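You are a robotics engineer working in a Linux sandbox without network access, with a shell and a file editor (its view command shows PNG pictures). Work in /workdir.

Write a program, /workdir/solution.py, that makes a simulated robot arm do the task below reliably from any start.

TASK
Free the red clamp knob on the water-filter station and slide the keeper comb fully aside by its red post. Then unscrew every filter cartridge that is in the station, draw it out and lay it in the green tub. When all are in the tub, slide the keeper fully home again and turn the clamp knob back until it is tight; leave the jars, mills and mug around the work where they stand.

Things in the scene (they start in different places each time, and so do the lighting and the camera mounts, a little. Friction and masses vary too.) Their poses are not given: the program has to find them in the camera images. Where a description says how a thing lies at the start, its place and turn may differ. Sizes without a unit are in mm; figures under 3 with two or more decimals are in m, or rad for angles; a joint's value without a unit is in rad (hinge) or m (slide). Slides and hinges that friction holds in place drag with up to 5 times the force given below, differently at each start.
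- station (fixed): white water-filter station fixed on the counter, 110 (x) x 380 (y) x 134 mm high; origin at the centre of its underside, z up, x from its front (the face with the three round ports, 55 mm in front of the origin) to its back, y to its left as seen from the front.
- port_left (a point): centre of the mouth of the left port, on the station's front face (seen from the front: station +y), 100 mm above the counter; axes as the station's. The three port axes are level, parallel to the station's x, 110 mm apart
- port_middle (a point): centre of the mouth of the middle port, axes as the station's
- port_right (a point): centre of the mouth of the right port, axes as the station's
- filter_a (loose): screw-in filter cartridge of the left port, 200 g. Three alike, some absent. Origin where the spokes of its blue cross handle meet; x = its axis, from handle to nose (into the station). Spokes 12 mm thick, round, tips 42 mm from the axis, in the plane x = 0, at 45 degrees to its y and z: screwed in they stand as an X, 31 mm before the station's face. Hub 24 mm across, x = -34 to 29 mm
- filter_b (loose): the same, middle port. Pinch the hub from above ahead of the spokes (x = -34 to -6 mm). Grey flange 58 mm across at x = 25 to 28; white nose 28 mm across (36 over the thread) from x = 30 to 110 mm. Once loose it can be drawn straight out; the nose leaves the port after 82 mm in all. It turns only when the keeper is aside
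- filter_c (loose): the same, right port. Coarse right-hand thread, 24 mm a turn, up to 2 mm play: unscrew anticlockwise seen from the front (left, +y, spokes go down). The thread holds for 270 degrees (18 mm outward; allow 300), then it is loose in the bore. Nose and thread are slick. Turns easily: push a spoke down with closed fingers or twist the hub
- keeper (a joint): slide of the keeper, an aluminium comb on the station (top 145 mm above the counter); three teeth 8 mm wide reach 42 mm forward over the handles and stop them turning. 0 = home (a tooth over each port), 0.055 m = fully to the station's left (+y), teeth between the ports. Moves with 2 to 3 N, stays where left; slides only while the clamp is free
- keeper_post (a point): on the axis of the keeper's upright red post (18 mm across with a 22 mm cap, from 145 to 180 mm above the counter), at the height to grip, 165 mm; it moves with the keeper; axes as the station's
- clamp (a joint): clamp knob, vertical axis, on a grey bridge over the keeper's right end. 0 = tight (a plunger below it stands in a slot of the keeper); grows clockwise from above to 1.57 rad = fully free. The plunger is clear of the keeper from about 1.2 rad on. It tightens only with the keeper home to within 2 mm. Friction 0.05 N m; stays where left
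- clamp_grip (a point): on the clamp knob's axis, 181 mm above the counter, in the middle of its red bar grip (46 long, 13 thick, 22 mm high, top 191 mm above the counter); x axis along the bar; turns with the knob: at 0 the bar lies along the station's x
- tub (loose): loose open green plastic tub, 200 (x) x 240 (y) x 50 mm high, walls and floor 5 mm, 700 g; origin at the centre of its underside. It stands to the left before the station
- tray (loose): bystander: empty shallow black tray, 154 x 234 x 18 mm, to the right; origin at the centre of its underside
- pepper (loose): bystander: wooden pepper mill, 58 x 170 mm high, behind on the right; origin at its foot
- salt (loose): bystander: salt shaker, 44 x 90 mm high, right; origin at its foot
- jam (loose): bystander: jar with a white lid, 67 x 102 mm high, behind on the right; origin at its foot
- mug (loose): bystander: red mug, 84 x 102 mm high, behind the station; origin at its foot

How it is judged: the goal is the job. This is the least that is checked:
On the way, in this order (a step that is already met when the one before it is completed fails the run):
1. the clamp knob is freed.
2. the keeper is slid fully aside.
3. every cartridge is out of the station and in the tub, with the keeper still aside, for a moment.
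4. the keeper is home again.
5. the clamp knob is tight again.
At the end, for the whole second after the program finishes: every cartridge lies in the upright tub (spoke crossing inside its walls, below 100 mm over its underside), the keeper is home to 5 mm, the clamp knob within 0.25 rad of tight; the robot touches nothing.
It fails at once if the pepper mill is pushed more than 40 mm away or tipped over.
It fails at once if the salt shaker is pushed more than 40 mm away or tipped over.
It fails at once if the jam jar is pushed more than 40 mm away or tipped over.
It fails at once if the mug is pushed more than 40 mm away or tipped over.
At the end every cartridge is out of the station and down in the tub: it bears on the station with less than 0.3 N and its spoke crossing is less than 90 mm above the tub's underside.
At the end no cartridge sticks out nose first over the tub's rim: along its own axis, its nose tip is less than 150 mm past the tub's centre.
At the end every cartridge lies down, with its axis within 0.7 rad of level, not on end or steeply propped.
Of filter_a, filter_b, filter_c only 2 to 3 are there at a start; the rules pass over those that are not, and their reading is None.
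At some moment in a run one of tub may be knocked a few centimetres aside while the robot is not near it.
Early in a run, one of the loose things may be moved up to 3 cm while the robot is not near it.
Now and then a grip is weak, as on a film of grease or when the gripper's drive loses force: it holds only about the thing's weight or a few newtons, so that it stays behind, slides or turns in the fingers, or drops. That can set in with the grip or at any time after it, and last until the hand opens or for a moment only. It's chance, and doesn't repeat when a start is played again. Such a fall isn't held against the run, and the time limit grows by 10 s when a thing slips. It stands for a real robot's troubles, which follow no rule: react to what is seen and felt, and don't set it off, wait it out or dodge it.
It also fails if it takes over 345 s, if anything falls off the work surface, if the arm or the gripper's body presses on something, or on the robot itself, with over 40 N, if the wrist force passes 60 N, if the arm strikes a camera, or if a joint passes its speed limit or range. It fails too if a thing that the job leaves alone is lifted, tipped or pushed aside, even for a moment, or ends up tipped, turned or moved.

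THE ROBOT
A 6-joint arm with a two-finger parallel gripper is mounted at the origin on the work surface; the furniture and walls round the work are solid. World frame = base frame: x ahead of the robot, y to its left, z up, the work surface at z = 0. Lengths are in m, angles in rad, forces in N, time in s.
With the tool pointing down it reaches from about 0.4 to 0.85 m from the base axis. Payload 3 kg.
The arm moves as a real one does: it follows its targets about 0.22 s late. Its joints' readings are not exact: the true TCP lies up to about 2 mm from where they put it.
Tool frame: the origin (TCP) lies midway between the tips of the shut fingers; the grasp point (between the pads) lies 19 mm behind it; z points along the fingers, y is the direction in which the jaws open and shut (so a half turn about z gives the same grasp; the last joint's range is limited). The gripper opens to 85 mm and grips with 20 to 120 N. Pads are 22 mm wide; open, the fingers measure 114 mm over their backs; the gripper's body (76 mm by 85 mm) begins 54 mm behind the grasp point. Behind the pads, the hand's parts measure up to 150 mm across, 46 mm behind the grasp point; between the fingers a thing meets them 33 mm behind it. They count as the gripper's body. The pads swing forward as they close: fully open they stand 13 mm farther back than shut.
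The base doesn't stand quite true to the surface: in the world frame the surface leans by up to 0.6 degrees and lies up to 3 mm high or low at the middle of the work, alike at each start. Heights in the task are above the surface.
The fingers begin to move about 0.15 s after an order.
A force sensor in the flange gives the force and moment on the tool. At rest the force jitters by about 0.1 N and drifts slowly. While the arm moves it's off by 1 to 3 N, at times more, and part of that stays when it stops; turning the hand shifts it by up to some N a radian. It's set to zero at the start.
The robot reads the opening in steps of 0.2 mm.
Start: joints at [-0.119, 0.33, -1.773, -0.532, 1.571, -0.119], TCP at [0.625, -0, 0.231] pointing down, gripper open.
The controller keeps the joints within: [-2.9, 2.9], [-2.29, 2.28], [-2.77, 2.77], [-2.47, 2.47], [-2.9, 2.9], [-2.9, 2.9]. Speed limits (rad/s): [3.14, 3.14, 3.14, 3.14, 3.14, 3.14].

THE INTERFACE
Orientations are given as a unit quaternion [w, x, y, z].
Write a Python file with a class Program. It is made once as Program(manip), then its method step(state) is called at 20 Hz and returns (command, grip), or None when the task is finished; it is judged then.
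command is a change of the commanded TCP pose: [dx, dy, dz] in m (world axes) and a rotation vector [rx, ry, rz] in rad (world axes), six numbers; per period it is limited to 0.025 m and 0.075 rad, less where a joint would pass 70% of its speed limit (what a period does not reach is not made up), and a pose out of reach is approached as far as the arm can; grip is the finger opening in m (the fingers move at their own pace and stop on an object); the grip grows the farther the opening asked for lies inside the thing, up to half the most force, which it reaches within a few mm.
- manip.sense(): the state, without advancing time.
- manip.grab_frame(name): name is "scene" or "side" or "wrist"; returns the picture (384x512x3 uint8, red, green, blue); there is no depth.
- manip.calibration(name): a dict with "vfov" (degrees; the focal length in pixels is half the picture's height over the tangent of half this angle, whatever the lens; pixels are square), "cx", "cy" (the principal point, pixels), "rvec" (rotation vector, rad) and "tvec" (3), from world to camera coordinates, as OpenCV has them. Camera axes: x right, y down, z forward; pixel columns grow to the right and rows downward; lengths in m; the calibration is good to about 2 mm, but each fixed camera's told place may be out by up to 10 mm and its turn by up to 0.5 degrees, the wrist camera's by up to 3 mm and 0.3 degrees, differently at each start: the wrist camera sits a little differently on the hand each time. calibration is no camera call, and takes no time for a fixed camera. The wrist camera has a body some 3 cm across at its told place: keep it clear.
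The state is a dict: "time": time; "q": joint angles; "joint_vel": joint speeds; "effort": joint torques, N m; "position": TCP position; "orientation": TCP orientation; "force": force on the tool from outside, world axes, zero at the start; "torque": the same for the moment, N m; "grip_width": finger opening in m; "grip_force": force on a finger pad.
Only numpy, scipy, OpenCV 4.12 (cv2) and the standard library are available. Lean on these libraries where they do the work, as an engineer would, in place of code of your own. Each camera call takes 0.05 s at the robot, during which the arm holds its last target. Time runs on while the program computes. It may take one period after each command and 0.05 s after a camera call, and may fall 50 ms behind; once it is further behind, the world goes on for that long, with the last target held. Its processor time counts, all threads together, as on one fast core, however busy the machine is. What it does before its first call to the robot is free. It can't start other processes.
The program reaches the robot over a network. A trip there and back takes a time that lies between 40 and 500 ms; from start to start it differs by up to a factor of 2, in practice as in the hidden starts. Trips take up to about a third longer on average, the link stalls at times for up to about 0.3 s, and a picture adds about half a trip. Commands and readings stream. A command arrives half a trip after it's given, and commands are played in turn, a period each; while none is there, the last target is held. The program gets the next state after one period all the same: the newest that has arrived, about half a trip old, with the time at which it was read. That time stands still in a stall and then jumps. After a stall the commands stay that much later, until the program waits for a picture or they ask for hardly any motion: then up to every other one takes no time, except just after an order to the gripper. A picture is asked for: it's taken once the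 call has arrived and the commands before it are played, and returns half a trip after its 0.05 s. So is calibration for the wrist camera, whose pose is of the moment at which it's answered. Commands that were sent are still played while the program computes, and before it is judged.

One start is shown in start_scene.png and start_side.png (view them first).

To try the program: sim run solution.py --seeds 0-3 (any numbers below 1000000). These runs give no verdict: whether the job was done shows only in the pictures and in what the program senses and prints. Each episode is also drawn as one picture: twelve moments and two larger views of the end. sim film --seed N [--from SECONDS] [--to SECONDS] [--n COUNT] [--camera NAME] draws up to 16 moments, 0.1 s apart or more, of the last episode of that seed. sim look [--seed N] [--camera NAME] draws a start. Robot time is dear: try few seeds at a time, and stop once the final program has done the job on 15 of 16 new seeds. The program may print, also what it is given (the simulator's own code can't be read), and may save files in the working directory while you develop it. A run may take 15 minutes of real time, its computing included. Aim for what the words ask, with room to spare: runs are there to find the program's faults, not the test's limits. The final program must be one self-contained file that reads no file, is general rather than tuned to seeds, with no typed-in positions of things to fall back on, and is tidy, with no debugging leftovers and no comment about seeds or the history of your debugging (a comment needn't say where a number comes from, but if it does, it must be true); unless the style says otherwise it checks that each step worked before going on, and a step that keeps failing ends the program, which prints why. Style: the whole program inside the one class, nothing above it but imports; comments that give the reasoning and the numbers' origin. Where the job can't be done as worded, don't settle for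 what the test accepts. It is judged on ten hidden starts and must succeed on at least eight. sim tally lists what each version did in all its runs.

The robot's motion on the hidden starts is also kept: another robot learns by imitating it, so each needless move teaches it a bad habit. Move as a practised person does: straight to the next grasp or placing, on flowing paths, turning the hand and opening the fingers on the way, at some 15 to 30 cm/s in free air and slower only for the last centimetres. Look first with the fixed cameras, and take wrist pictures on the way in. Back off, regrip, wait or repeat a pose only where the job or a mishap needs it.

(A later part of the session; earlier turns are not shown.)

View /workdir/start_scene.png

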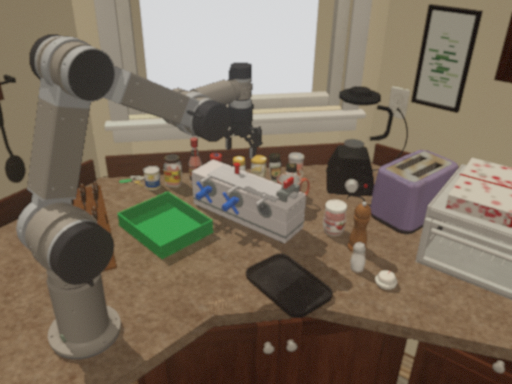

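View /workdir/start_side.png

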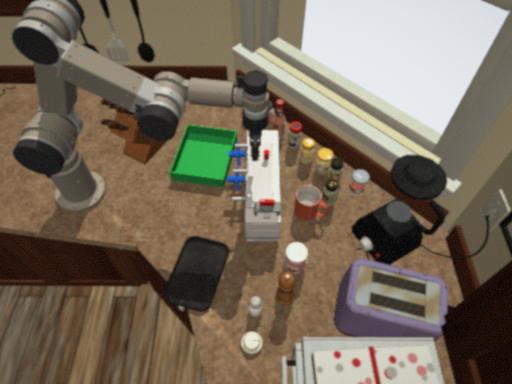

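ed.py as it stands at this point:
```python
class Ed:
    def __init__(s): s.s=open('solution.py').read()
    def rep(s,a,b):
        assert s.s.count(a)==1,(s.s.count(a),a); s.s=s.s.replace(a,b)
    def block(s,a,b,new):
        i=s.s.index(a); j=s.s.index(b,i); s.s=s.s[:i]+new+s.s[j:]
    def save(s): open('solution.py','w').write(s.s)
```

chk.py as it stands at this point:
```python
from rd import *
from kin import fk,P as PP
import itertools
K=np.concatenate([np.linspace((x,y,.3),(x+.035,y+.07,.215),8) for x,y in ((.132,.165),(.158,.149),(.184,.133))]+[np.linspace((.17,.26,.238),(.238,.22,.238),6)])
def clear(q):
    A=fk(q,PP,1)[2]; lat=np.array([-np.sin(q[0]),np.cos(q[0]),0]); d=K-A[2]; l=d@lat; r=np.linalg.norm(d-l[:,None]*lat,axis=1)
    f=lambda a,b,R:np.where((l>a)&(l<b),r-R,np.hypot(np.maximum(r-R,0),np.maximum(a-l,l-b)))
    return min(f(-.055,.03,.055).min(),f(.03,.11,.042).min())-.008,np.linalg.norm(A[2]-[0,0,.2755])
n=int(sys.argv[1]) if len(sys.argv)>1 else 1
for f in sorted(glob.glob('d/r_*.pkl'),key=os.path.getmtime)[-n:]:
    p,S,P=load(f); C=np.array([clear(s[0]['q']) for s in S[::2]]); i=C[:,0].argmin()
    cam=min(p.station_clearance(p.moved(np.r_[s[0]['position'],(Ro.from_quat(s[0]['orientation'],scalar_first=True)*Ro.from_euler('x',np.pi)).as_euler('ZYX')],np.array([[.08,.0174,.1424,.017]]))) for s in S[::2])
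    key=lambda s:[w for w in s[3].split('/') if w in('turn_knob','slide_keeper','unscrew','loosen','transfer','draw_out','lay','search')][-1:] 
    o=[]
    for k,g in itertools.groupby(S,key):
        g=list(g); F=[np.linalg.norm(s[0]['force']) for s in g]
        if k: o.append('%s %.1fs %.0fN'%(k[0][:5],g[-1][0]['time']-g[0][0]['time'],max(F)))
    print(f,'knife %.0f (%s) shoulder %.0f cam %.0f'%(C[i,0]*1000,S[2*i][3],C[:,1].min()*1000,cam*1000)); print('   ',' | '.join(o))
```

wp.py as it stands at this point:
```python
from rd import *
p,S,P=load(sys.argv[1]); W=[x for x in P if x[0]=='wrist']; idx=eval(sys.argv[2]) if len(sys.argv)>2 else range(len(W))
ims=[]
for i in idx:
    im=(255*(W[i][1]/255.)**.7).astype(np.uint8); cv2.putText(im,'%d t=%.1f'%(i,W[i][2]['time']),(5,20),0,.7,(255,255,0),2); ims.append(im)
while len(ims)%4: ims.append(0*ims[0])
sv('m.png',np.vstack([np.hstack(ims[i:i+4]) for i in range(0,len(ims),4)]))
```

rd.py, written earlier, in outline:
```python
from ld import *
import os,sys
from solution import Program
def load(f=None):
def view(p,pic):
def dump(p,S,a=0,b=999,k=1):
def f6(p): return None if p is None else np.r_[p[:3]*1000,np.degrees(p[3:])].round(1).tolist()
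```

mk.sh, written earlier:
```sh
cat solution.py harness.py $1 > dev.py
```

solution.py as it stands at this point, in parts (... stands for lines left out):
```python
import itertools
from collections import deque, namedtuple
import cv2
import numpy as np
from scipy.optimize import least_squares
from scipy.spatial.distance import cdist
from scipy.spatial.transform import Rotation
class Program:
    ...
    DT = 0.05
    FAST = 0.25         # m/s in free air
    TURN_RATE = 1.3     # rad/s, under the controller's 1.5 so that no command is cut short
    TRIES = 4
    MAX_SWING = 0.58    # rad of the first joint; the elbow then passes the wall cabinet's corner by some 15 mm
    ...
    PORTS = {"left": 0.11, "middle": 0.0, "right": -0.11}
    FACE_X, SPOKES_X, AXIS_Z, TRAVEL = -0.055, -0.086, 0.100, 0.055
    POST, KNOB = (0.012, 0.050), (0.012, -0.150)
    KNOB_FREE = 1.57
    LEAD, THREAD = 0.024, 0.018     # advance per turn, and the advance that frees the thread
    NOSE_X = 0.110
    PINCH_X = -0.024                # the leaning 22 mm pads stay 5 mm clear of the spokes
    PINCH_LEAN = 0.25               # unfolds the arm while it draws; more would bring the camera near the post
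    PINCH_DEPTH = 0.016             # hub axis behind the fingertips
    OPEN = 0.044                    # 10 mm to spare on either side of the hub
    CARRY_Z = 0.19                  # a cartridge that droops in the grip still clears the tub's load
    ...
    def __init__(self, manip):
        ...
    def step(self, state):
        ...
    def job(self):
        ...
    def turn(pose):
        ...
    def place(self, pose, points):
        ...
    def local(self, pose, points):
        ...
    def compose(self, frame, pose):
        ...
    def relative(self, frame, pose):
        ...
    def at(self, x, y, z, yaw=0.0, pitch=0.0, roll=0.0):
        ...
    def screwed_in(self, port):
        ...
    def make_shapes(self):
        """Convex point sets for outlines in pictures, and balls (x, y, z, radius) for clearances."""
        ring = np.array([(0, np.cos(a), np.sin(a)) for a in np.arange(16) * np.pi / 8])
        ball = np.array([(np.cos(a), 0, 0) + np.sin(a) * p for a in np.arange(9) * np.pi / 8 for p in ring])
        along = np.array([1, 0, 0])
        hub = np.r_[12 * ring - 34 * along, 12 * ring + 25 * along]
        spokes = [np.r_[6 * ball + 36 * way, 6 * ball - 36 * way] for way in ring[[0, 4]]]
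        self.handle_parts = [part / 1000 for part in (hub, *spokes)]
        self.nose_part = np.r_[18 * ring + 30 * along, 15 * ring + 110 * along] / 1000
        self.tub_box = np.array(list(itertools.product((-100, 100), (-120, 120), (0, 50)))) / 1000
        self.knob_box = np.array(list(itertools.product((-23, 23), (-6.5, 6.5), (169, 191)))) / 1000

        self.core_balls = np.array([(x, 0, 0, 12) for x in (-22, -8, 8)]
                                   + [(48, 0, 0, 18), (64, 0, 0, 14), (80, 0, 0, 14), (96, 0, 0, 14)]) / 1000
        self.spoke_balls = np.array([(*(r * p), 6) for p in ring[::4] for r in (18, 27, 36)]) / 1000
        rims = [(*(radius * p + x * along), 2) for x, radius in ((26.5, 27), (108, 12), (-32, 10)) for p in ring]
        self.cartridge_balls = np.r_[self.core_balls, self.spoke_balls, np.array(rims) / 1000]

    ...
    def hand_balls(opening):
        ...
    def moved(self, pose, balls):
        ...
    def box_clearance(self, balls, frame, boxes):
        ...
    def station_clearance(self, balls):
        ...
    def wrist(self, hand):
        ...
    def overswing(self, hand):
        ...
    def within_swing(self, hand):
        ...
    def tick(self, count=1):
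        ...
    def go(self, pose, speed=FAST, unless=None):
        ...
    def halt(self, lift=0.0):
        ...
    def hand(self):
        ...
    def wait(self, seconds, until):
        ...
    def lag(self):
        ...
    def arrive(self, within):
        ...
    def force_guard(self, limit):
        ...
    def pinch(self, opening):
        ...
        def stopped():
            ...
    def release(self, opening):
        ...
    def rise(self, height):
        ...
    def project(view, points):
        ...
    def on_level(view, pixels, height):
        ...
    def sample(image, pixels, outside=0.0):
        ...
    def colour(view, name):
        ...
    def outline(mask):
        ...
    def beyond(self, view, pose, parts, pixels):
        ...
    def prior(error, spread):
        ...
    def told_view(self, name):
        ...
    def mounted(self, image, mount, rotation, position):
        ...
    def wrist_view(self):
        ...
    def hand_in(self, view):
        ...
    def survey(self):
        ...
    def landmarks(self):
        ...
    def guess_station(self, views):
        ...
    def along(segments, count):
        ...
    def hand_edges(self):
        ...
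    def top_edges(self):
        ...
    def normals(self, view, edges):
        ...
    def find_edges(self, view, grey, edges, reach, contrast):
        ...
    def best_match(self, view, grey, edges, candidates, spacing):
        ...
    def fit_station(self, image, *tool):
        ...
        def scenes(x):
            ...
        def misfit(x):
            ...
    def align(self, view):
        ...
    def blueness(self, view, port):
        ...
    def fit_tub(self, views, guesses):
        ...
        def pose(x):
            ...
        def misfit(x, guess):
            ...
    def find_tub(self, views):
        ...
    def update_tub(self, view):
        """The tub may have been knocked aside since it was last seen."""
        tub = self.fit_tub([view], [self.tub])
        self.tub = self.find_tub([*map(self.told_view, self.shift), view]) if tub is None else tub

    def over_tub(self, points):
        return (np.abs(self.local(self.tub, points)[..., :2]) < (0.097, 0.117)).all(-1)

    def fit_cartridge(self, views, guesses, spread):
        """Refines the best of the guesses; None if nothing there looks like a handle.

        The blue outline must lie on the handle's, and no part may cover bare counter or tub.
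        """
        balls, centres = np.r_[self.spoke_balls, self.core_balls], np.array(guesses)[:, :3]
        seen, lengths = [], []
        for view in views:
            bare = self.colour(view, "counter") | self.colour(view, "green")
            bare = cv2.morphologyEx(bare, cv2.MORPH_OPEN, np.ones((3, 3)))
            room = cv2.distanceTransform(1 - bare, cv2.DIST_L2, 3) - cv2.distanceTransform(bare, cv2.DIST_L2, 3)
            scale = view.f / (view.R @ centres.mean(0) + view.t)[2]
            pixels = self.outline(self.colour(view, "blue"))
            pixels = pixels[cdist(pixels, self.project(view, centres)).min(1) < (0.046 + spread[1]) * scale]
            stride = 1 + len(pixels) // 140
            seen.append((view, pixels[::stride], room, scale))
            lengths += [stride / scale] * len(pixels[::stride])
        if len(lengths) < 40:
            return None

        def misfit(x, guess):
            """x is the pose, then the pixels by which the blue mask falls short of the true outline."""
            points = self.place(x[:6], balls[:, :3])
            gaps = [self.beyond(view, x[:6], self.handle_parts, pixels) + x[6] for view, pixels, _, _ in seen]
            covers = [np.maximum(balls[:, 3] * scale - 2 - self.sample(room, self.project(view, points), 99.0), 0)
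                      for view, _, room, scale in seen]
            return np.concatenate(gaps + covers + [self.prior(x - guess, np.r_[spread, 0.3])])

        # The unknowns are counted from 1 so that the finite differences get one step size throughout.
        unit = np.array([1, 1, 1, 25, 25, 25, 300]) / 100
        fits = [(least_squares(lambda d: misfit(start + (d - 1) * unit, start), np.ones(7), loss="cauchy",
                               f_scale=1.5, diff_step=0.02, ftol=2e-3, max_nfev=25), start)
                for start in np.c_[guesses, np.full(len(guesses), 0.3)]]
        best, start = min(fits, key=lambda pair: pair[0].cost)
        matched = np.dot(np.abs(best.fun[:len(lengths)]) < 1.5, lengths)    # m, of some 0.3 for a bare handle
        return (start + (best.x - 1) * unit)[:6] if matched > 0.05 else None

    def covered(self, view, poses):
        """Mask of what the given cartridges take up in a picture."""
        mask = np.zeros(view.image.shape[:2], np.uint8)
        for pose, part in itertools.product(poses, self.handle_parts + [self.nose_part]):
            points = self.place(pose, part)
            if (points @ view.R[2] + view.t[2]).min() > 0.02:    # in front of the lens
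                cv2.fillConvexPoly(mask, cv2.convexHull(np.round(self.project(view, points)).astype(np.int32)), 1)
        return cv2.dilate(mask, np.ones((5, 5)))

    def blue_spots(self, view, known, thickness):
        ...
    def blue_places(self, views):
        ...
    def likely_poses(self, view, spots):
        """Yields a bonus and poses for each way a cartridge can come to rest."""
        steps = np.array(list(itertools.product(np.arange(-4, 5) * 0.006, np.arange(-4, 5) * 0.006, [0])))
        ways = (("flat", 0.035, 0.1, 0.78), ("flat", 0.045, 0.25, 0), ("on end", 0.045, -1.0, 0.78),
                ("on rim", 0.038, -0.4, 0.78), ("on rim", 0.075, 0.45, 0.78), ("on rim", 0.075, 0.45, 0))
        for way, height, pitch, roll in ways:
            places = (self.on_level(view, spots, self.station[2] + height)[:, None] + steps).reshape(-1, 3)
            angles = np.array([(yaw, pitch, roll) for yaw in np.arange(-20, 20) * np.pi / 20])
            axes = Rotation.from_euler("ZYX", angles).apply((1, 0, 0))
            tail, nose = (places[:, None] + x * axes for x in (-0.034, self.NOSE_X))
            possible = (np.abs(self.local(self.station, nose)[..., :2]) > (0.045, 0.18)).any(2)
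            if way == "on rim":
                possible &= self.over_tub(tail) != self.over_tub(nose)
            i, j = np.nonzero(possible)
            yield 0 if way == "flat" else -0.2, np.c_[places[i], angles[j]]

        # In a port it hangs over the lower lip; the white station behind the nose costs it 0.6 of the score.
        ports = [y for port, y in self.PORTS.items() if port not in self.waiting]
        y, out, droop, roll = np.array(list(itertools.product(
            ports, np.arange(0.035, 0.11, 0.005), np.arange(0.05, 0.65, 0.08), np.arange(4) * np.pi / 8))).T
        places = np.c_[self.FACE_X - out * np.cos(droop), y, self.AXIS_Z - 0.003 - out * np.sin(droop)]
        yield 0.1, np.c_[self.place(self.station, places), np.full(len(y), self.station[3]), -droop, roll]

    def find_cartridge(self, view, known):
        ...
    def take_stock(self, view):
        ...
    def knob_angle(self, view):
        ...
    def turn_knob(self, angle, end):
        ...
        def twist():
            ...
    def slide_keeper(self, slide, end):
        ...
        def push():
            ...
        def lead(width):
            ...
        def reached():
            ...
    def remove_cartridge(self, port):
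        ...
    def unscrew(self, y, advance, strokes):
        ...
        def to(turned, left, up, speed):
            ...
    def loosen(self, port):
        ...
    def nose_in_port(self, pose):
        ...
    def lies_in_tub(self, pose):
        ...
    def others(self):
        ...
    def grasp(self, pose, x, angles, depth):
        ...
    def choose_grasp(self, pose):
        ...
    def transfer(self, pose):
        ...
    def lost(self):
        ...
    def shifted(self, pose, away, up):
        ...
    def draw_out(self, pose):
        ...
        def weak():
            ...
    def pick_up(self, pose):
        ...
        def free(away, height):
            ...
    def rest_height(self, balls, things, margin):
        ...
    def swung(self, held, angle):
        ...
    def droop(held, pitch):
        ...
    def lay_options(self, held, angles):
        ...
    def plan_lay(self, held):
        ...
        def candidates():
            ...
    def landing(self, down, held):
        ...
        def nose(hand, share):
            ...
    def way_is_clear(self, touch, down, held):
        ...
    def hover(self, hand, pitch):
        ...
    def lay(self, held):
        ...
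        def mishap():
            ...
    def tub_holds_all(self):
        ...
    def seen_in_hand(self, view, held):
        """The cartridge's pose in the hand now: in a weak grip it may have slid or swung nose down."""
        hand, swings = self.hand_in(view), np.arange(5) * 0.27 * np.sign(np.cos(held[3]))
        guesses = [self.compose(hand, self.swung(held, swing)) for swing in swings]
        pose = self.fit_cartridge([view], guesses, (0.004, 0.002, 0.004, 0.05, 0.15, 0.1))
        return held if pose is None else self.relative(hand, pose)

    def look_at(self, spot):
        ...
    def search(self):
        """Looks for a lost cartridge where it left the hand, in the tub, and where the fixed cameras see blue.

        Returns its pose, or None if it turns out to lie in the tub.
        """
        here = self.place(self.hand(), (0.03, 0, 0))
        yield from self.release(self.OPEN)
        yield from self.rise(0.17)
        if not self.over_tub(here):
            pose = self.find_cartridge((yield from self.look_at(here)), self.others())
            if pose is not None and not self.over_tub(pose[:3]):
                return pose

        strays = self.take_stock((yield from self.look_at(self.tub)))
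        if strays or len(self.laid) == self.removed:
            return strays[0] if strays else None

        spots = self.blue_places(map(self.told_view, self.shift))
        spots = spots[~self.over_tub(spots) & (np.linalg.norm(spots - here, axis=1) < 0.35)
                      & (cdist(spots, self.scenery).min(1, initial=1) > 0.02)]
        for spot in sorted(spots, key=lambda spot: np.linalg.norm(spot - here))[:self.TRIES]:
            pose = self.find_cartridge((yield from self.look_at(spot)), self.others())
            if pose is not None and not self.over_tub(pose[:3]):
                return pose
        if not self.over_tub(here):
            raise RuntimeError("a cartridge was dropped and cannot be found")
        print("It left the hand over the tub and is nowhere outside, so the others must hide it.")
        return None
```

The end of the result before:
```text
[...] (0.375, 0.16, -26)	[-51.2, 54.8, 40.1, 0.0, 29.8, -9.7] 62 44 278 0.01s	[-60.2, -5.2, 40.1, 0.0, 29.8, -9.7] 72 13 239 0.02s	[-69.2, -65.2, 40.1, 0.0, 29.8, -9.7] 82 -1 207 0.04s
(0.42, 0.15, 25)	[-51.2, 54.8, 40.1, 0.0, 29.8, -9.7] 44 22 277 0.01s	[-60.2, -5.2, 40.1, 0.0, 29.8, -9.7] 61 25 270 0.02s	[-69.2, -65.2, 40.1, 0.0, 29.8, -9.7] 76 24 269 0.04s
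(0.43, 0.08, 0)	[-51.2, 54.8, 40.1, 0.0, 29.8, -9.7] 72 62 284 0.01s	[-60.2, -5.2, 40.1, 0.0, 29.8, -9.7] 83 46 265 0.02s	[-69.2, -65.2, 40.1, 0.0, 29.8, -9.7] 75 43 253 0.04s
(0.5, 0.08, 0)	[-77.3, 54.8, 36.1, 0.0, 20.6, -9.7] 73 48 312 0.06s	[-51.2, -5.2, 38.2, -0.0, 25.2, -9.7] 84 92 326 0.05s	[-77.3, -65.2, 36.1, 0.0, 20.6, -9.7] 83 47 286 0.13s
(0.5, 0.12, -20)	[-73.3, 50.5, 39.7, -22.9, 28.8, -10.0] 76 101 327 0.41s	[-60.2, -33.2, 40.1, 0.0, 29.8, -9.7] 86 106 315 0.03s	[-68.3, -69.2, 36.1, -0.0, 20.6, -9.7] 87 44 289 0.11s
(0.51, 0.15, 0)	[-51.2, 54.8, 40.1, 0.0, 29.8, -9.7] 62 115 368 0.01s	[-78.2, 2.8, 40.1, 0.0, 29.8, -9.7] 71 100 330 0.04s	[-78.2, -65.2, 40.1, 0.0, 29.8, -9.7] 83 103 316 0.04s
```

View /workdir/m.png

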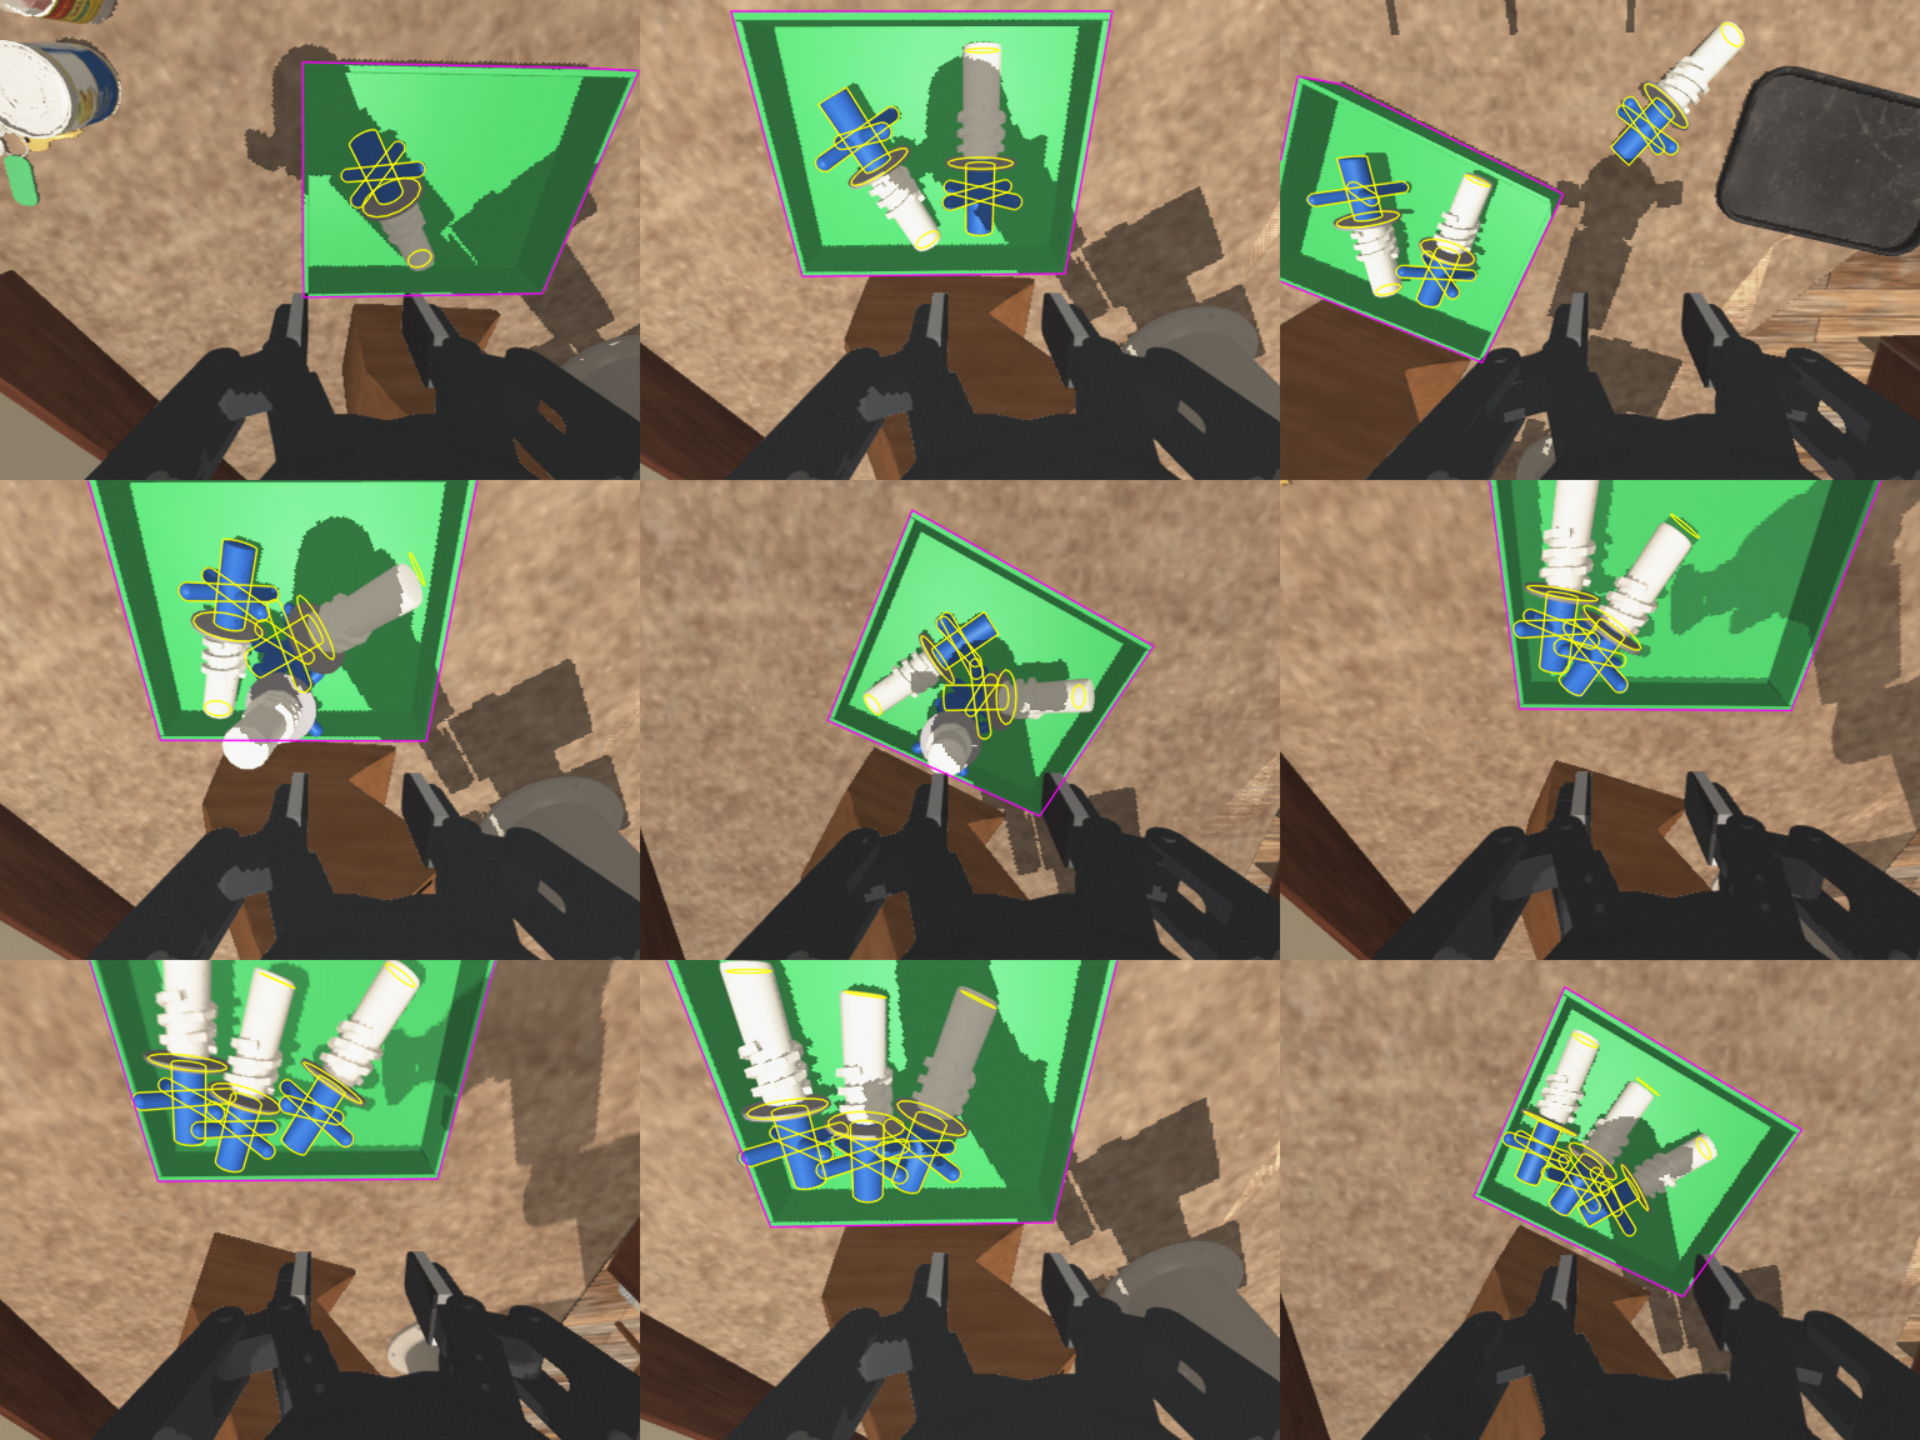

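```bash
cd /workdir && python3 - <<'E'
from ed import Ed
e=Ed()
e.block('        ways = (("flat"',"            places = (self.on","""        ways = ((0, False, 0.035, 0.1, 0.78), (-0.1, False, 0.045, 0.25, 0),    # on two spokes, on one
                (-0.2, True, 0.038, -0.4, 0.78), (-0.2, True, 0.075, 0.45, 0.78), (-0.2, True, 0.075, 0.45, 0))
        for bonus, on_rim, height, pitch, roll in ways:
""")
e.rep('if way == "on rim":','if on_rim:')
e.rep('yield 0 if way == "flat" else -0.2,','yield bonus,')
e.rep('print("It left the hand over the tub and is nowhere outside, so the others must hide it.")','print("It left the hand over the tub and is nowhere outside; how it lies among the others cannot be seen.")')
e.save()
E
echo "[(1,1,'lay',0.3,.0238,.5),(2,1,'lay',0.3,.0238,.3),(3,1,'lay',2.1,.027,.2)]" > faults.txt; sh mk.sh inj.py; sim run dev.py --seeds 3; python3 chk.py 1; python3 wp.py d/r_653_-6.pkl
```

View /workdir/m.png

```text
seed 3: stopped at 26.62 s: the force at the wrist passed 60 N (26.62 s, 0.54 s of it while the program computed)
  peaks (forces smoothed over 0.04 s; joint_speed as a share of its limit): {'wrist_N': 60.87, 'joint_speed': 0.42}
  printed:
    /workdir/d/r_653_-6.pkl [653, -6, 1, 0, 0, 0] [400, 159, 1, -26, 0, 0] ['left', 'middle', 'right']
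    20.4 left out [-21.5   2.3  -5.1] spin 1
    20.4 transfer [-108, 112, 95, -2, -4, 1]
    24.1 FAULT 0
       held [23, -1, 24, -2, -19, 1] [7, -1, -12, 5, 40, 8]  tub [402, 158, 1, -26, 0, 0]
seed 3 drawn, picture: /workdir/pics/film_42_3.png
1 run
d/r_653_-6.pkl knife 70 (transfer/transfer/draw_out/go) shoulder 303 cam 13
    turn_ 5.6s 6N | slide 4.1s 17N | unscr 9.3s 10N | loose 1.0s 2N | trans 2.1s 3N | draw_ 1.4s 15N | lay 2.8s 49N
```

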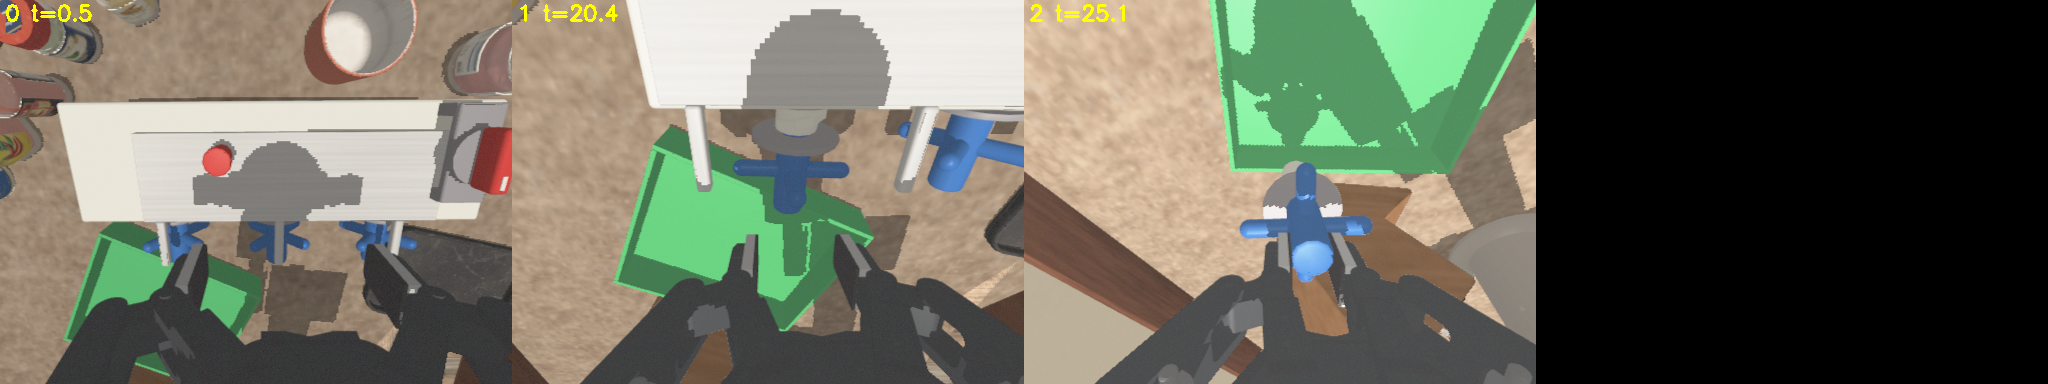

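```bash
cd /workdir && cp d/r_653_-6.pkl d/keep5.pkl; python3 - <<'E'
from ed import Ed
e=Ed()
e.rep("""        self.nose_part = np.r_[18 * ring + 30 * along, 15 * ring + 110 * along] / 1000
""","""        self.nose_parts = [np.r_[radius * ring + start * along, radius * ring + end * along] / 1000
                           for radius, start, end in ((29, 25, 28), (17, 30, 62), (14, 30, 110))]
""")
e.rep("self.handle_parts + [self.nose_part]","self.handle_parts + self.nose_parts")
e.block("    def fit_cartridge","        # The unknowns are counted",'''    def fit_cartridge(self, views, guesses, spread, with_nose=False):
        """Refines the best of the guesses; None if nothing there looks like a handle.

        The blue outline must lie on the handle's, and no part may cover bare counter or tub. The white
        outline is used only on request, since the station and the other cartridges are white too.
        """
        balls, centres = np.r_[self.spoke_balls, self.core_balls], np.array(guesses)[:, :3]
        handles, noses, rooms, lengths = [], [], [], []
        for view in views:
            bare = self.colour(view, "counter") | self.colour(view, "green")
            bare = cv2.morphologyEx(bare, cv2.MORPH_OPEN, np.ones((3, 3)))
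            room = cv2.distanceTransform(1 - bare, cv2.DIST_L2, 3) - cv2.distanceTransform(bare, cv2.DIST_L2, 3)
            scale = view.f / (view.R @ centres.mean(0) + view.t)[2]
            rooms.append((view, room, scale))
            pixels = self.outline(self.colour(view, "blue"))
            pixels = pixels[cdist(pixels, self.project(view, centres)).min(1) < (0.046 + spread[1]) * scale]
            stride = 1 + len(pixels) // 140
            handles.append((view, self.handle_parts, pixels[::stride]))
            lengths += [stride / scale] * len(pixels[::stride])
            if with_nose:
                pixels = self.outline(self.colour(view, "white") & (1 - self.colour(view, "blue")))
                near = self.sample(self.covered(view, guesses).astype(np.float32), pixels[None])[0] > 0
                pixels = pixels[near & (room[pixels[:, 1], pixels[:, 0]] < 3)]
                noses.append((view, self.nose_parts, pixels[::stride]))
        if len(lengths) < 40:
            return None

        def misfit(x, guess):
            """x is the pose, then the pixels by which a colour mask falls short of the true outline."""
            points = self.place(x[:6], balls[:, :3])
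            gaps = [self.beyond(view, x[:6], parts, pixels) + x[6] for view, parts, pixels in handles + noses]
            covers = [np.maximum(balls[:, 3] * scale - 2 - self.sample(room, self.project(view, points), 99.0), 0)
                      for view, room, scale in rooms]
            return np.concatenate(gaps + covers + [self.prior(x - guess, np.r_[spread, 0.3])])

''')
e.rep("np.arange(5) * 0.27 * np.sign","np.arange(6) * 0.36 * np.sign")
e.rep("(0.004, 0.002, 0.004, 0.05, 0.15, 0.1))","(0.006, 0.002, 0.006, 0.1, 0.15, 0.15), with_nose=True)")
e.save()
E
cat > off4.py <<'E'
from rd import *
import time
ims=[]
for f,i,held in [('d/keep5.pkl',2,0),('d/keep4.pkl',2,0),('d/keep4.pkl',5,0),('d/keep4.pkl',10,[.022,0,.011,0,.09,.78]),('d/keep3.pkl',5,0),('d/keep3.pkl',11,0),('d/r_675_31.pkl',8,[.028,0,.011,0,0,0]),('d/r_531_-40.pkl',5,0),('d/r_531_-40.pkl',8,0)]:
    p,S,P=load(f); W=[x for x in P if x[0]=='wrist']; v=view(p,W[i]); t=time.time(); h=p.seen_in_hand(v,np.array(held or [.023,-.001,.024,-.03,-.33,.02])); print(f6(h),round(time.time()-t,2))
    ims.append(drawc(p,v,[p.compose(p.hand_in(v),h)]))
sv('m.png',cv2.resize(np.vstack([np.hstack(ims[i:i+3]) for i in range(0,len(ims),3)]),None,fx=1.25,fy=1.25))
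E
python3 off4.py
```

View /workdir/m.png

```text
[6.0, 0.1, -13.5, 4.1, 86.7, 2.0] 0.29
[6.2, 0.2, -12.3, 5.3, 86.6, 3.7] 0.29
[23.2, -0.8, 24.2, -0.2, -17.7, 0.8] 0.28
[22.7, -0.3, 11.3, 0.5, 4.0, 44.5] 0.17
[22.8, -0.7, 24.1, -0.6, -17.9, 0.6] 0.28
[22.6, -3.5, 7.6, 2.3, -27.4, -3.0] 0.28
[23.2, -11.6, -7.8, 18.0, -34.9, -30.9] 0.19
[22.9, -0.4, 24.9, 0.3, -21.7, 1.7] 0.25
[22.5, -0.6, 23.5, 0.2, -24.9, 0.8] 0.21
```

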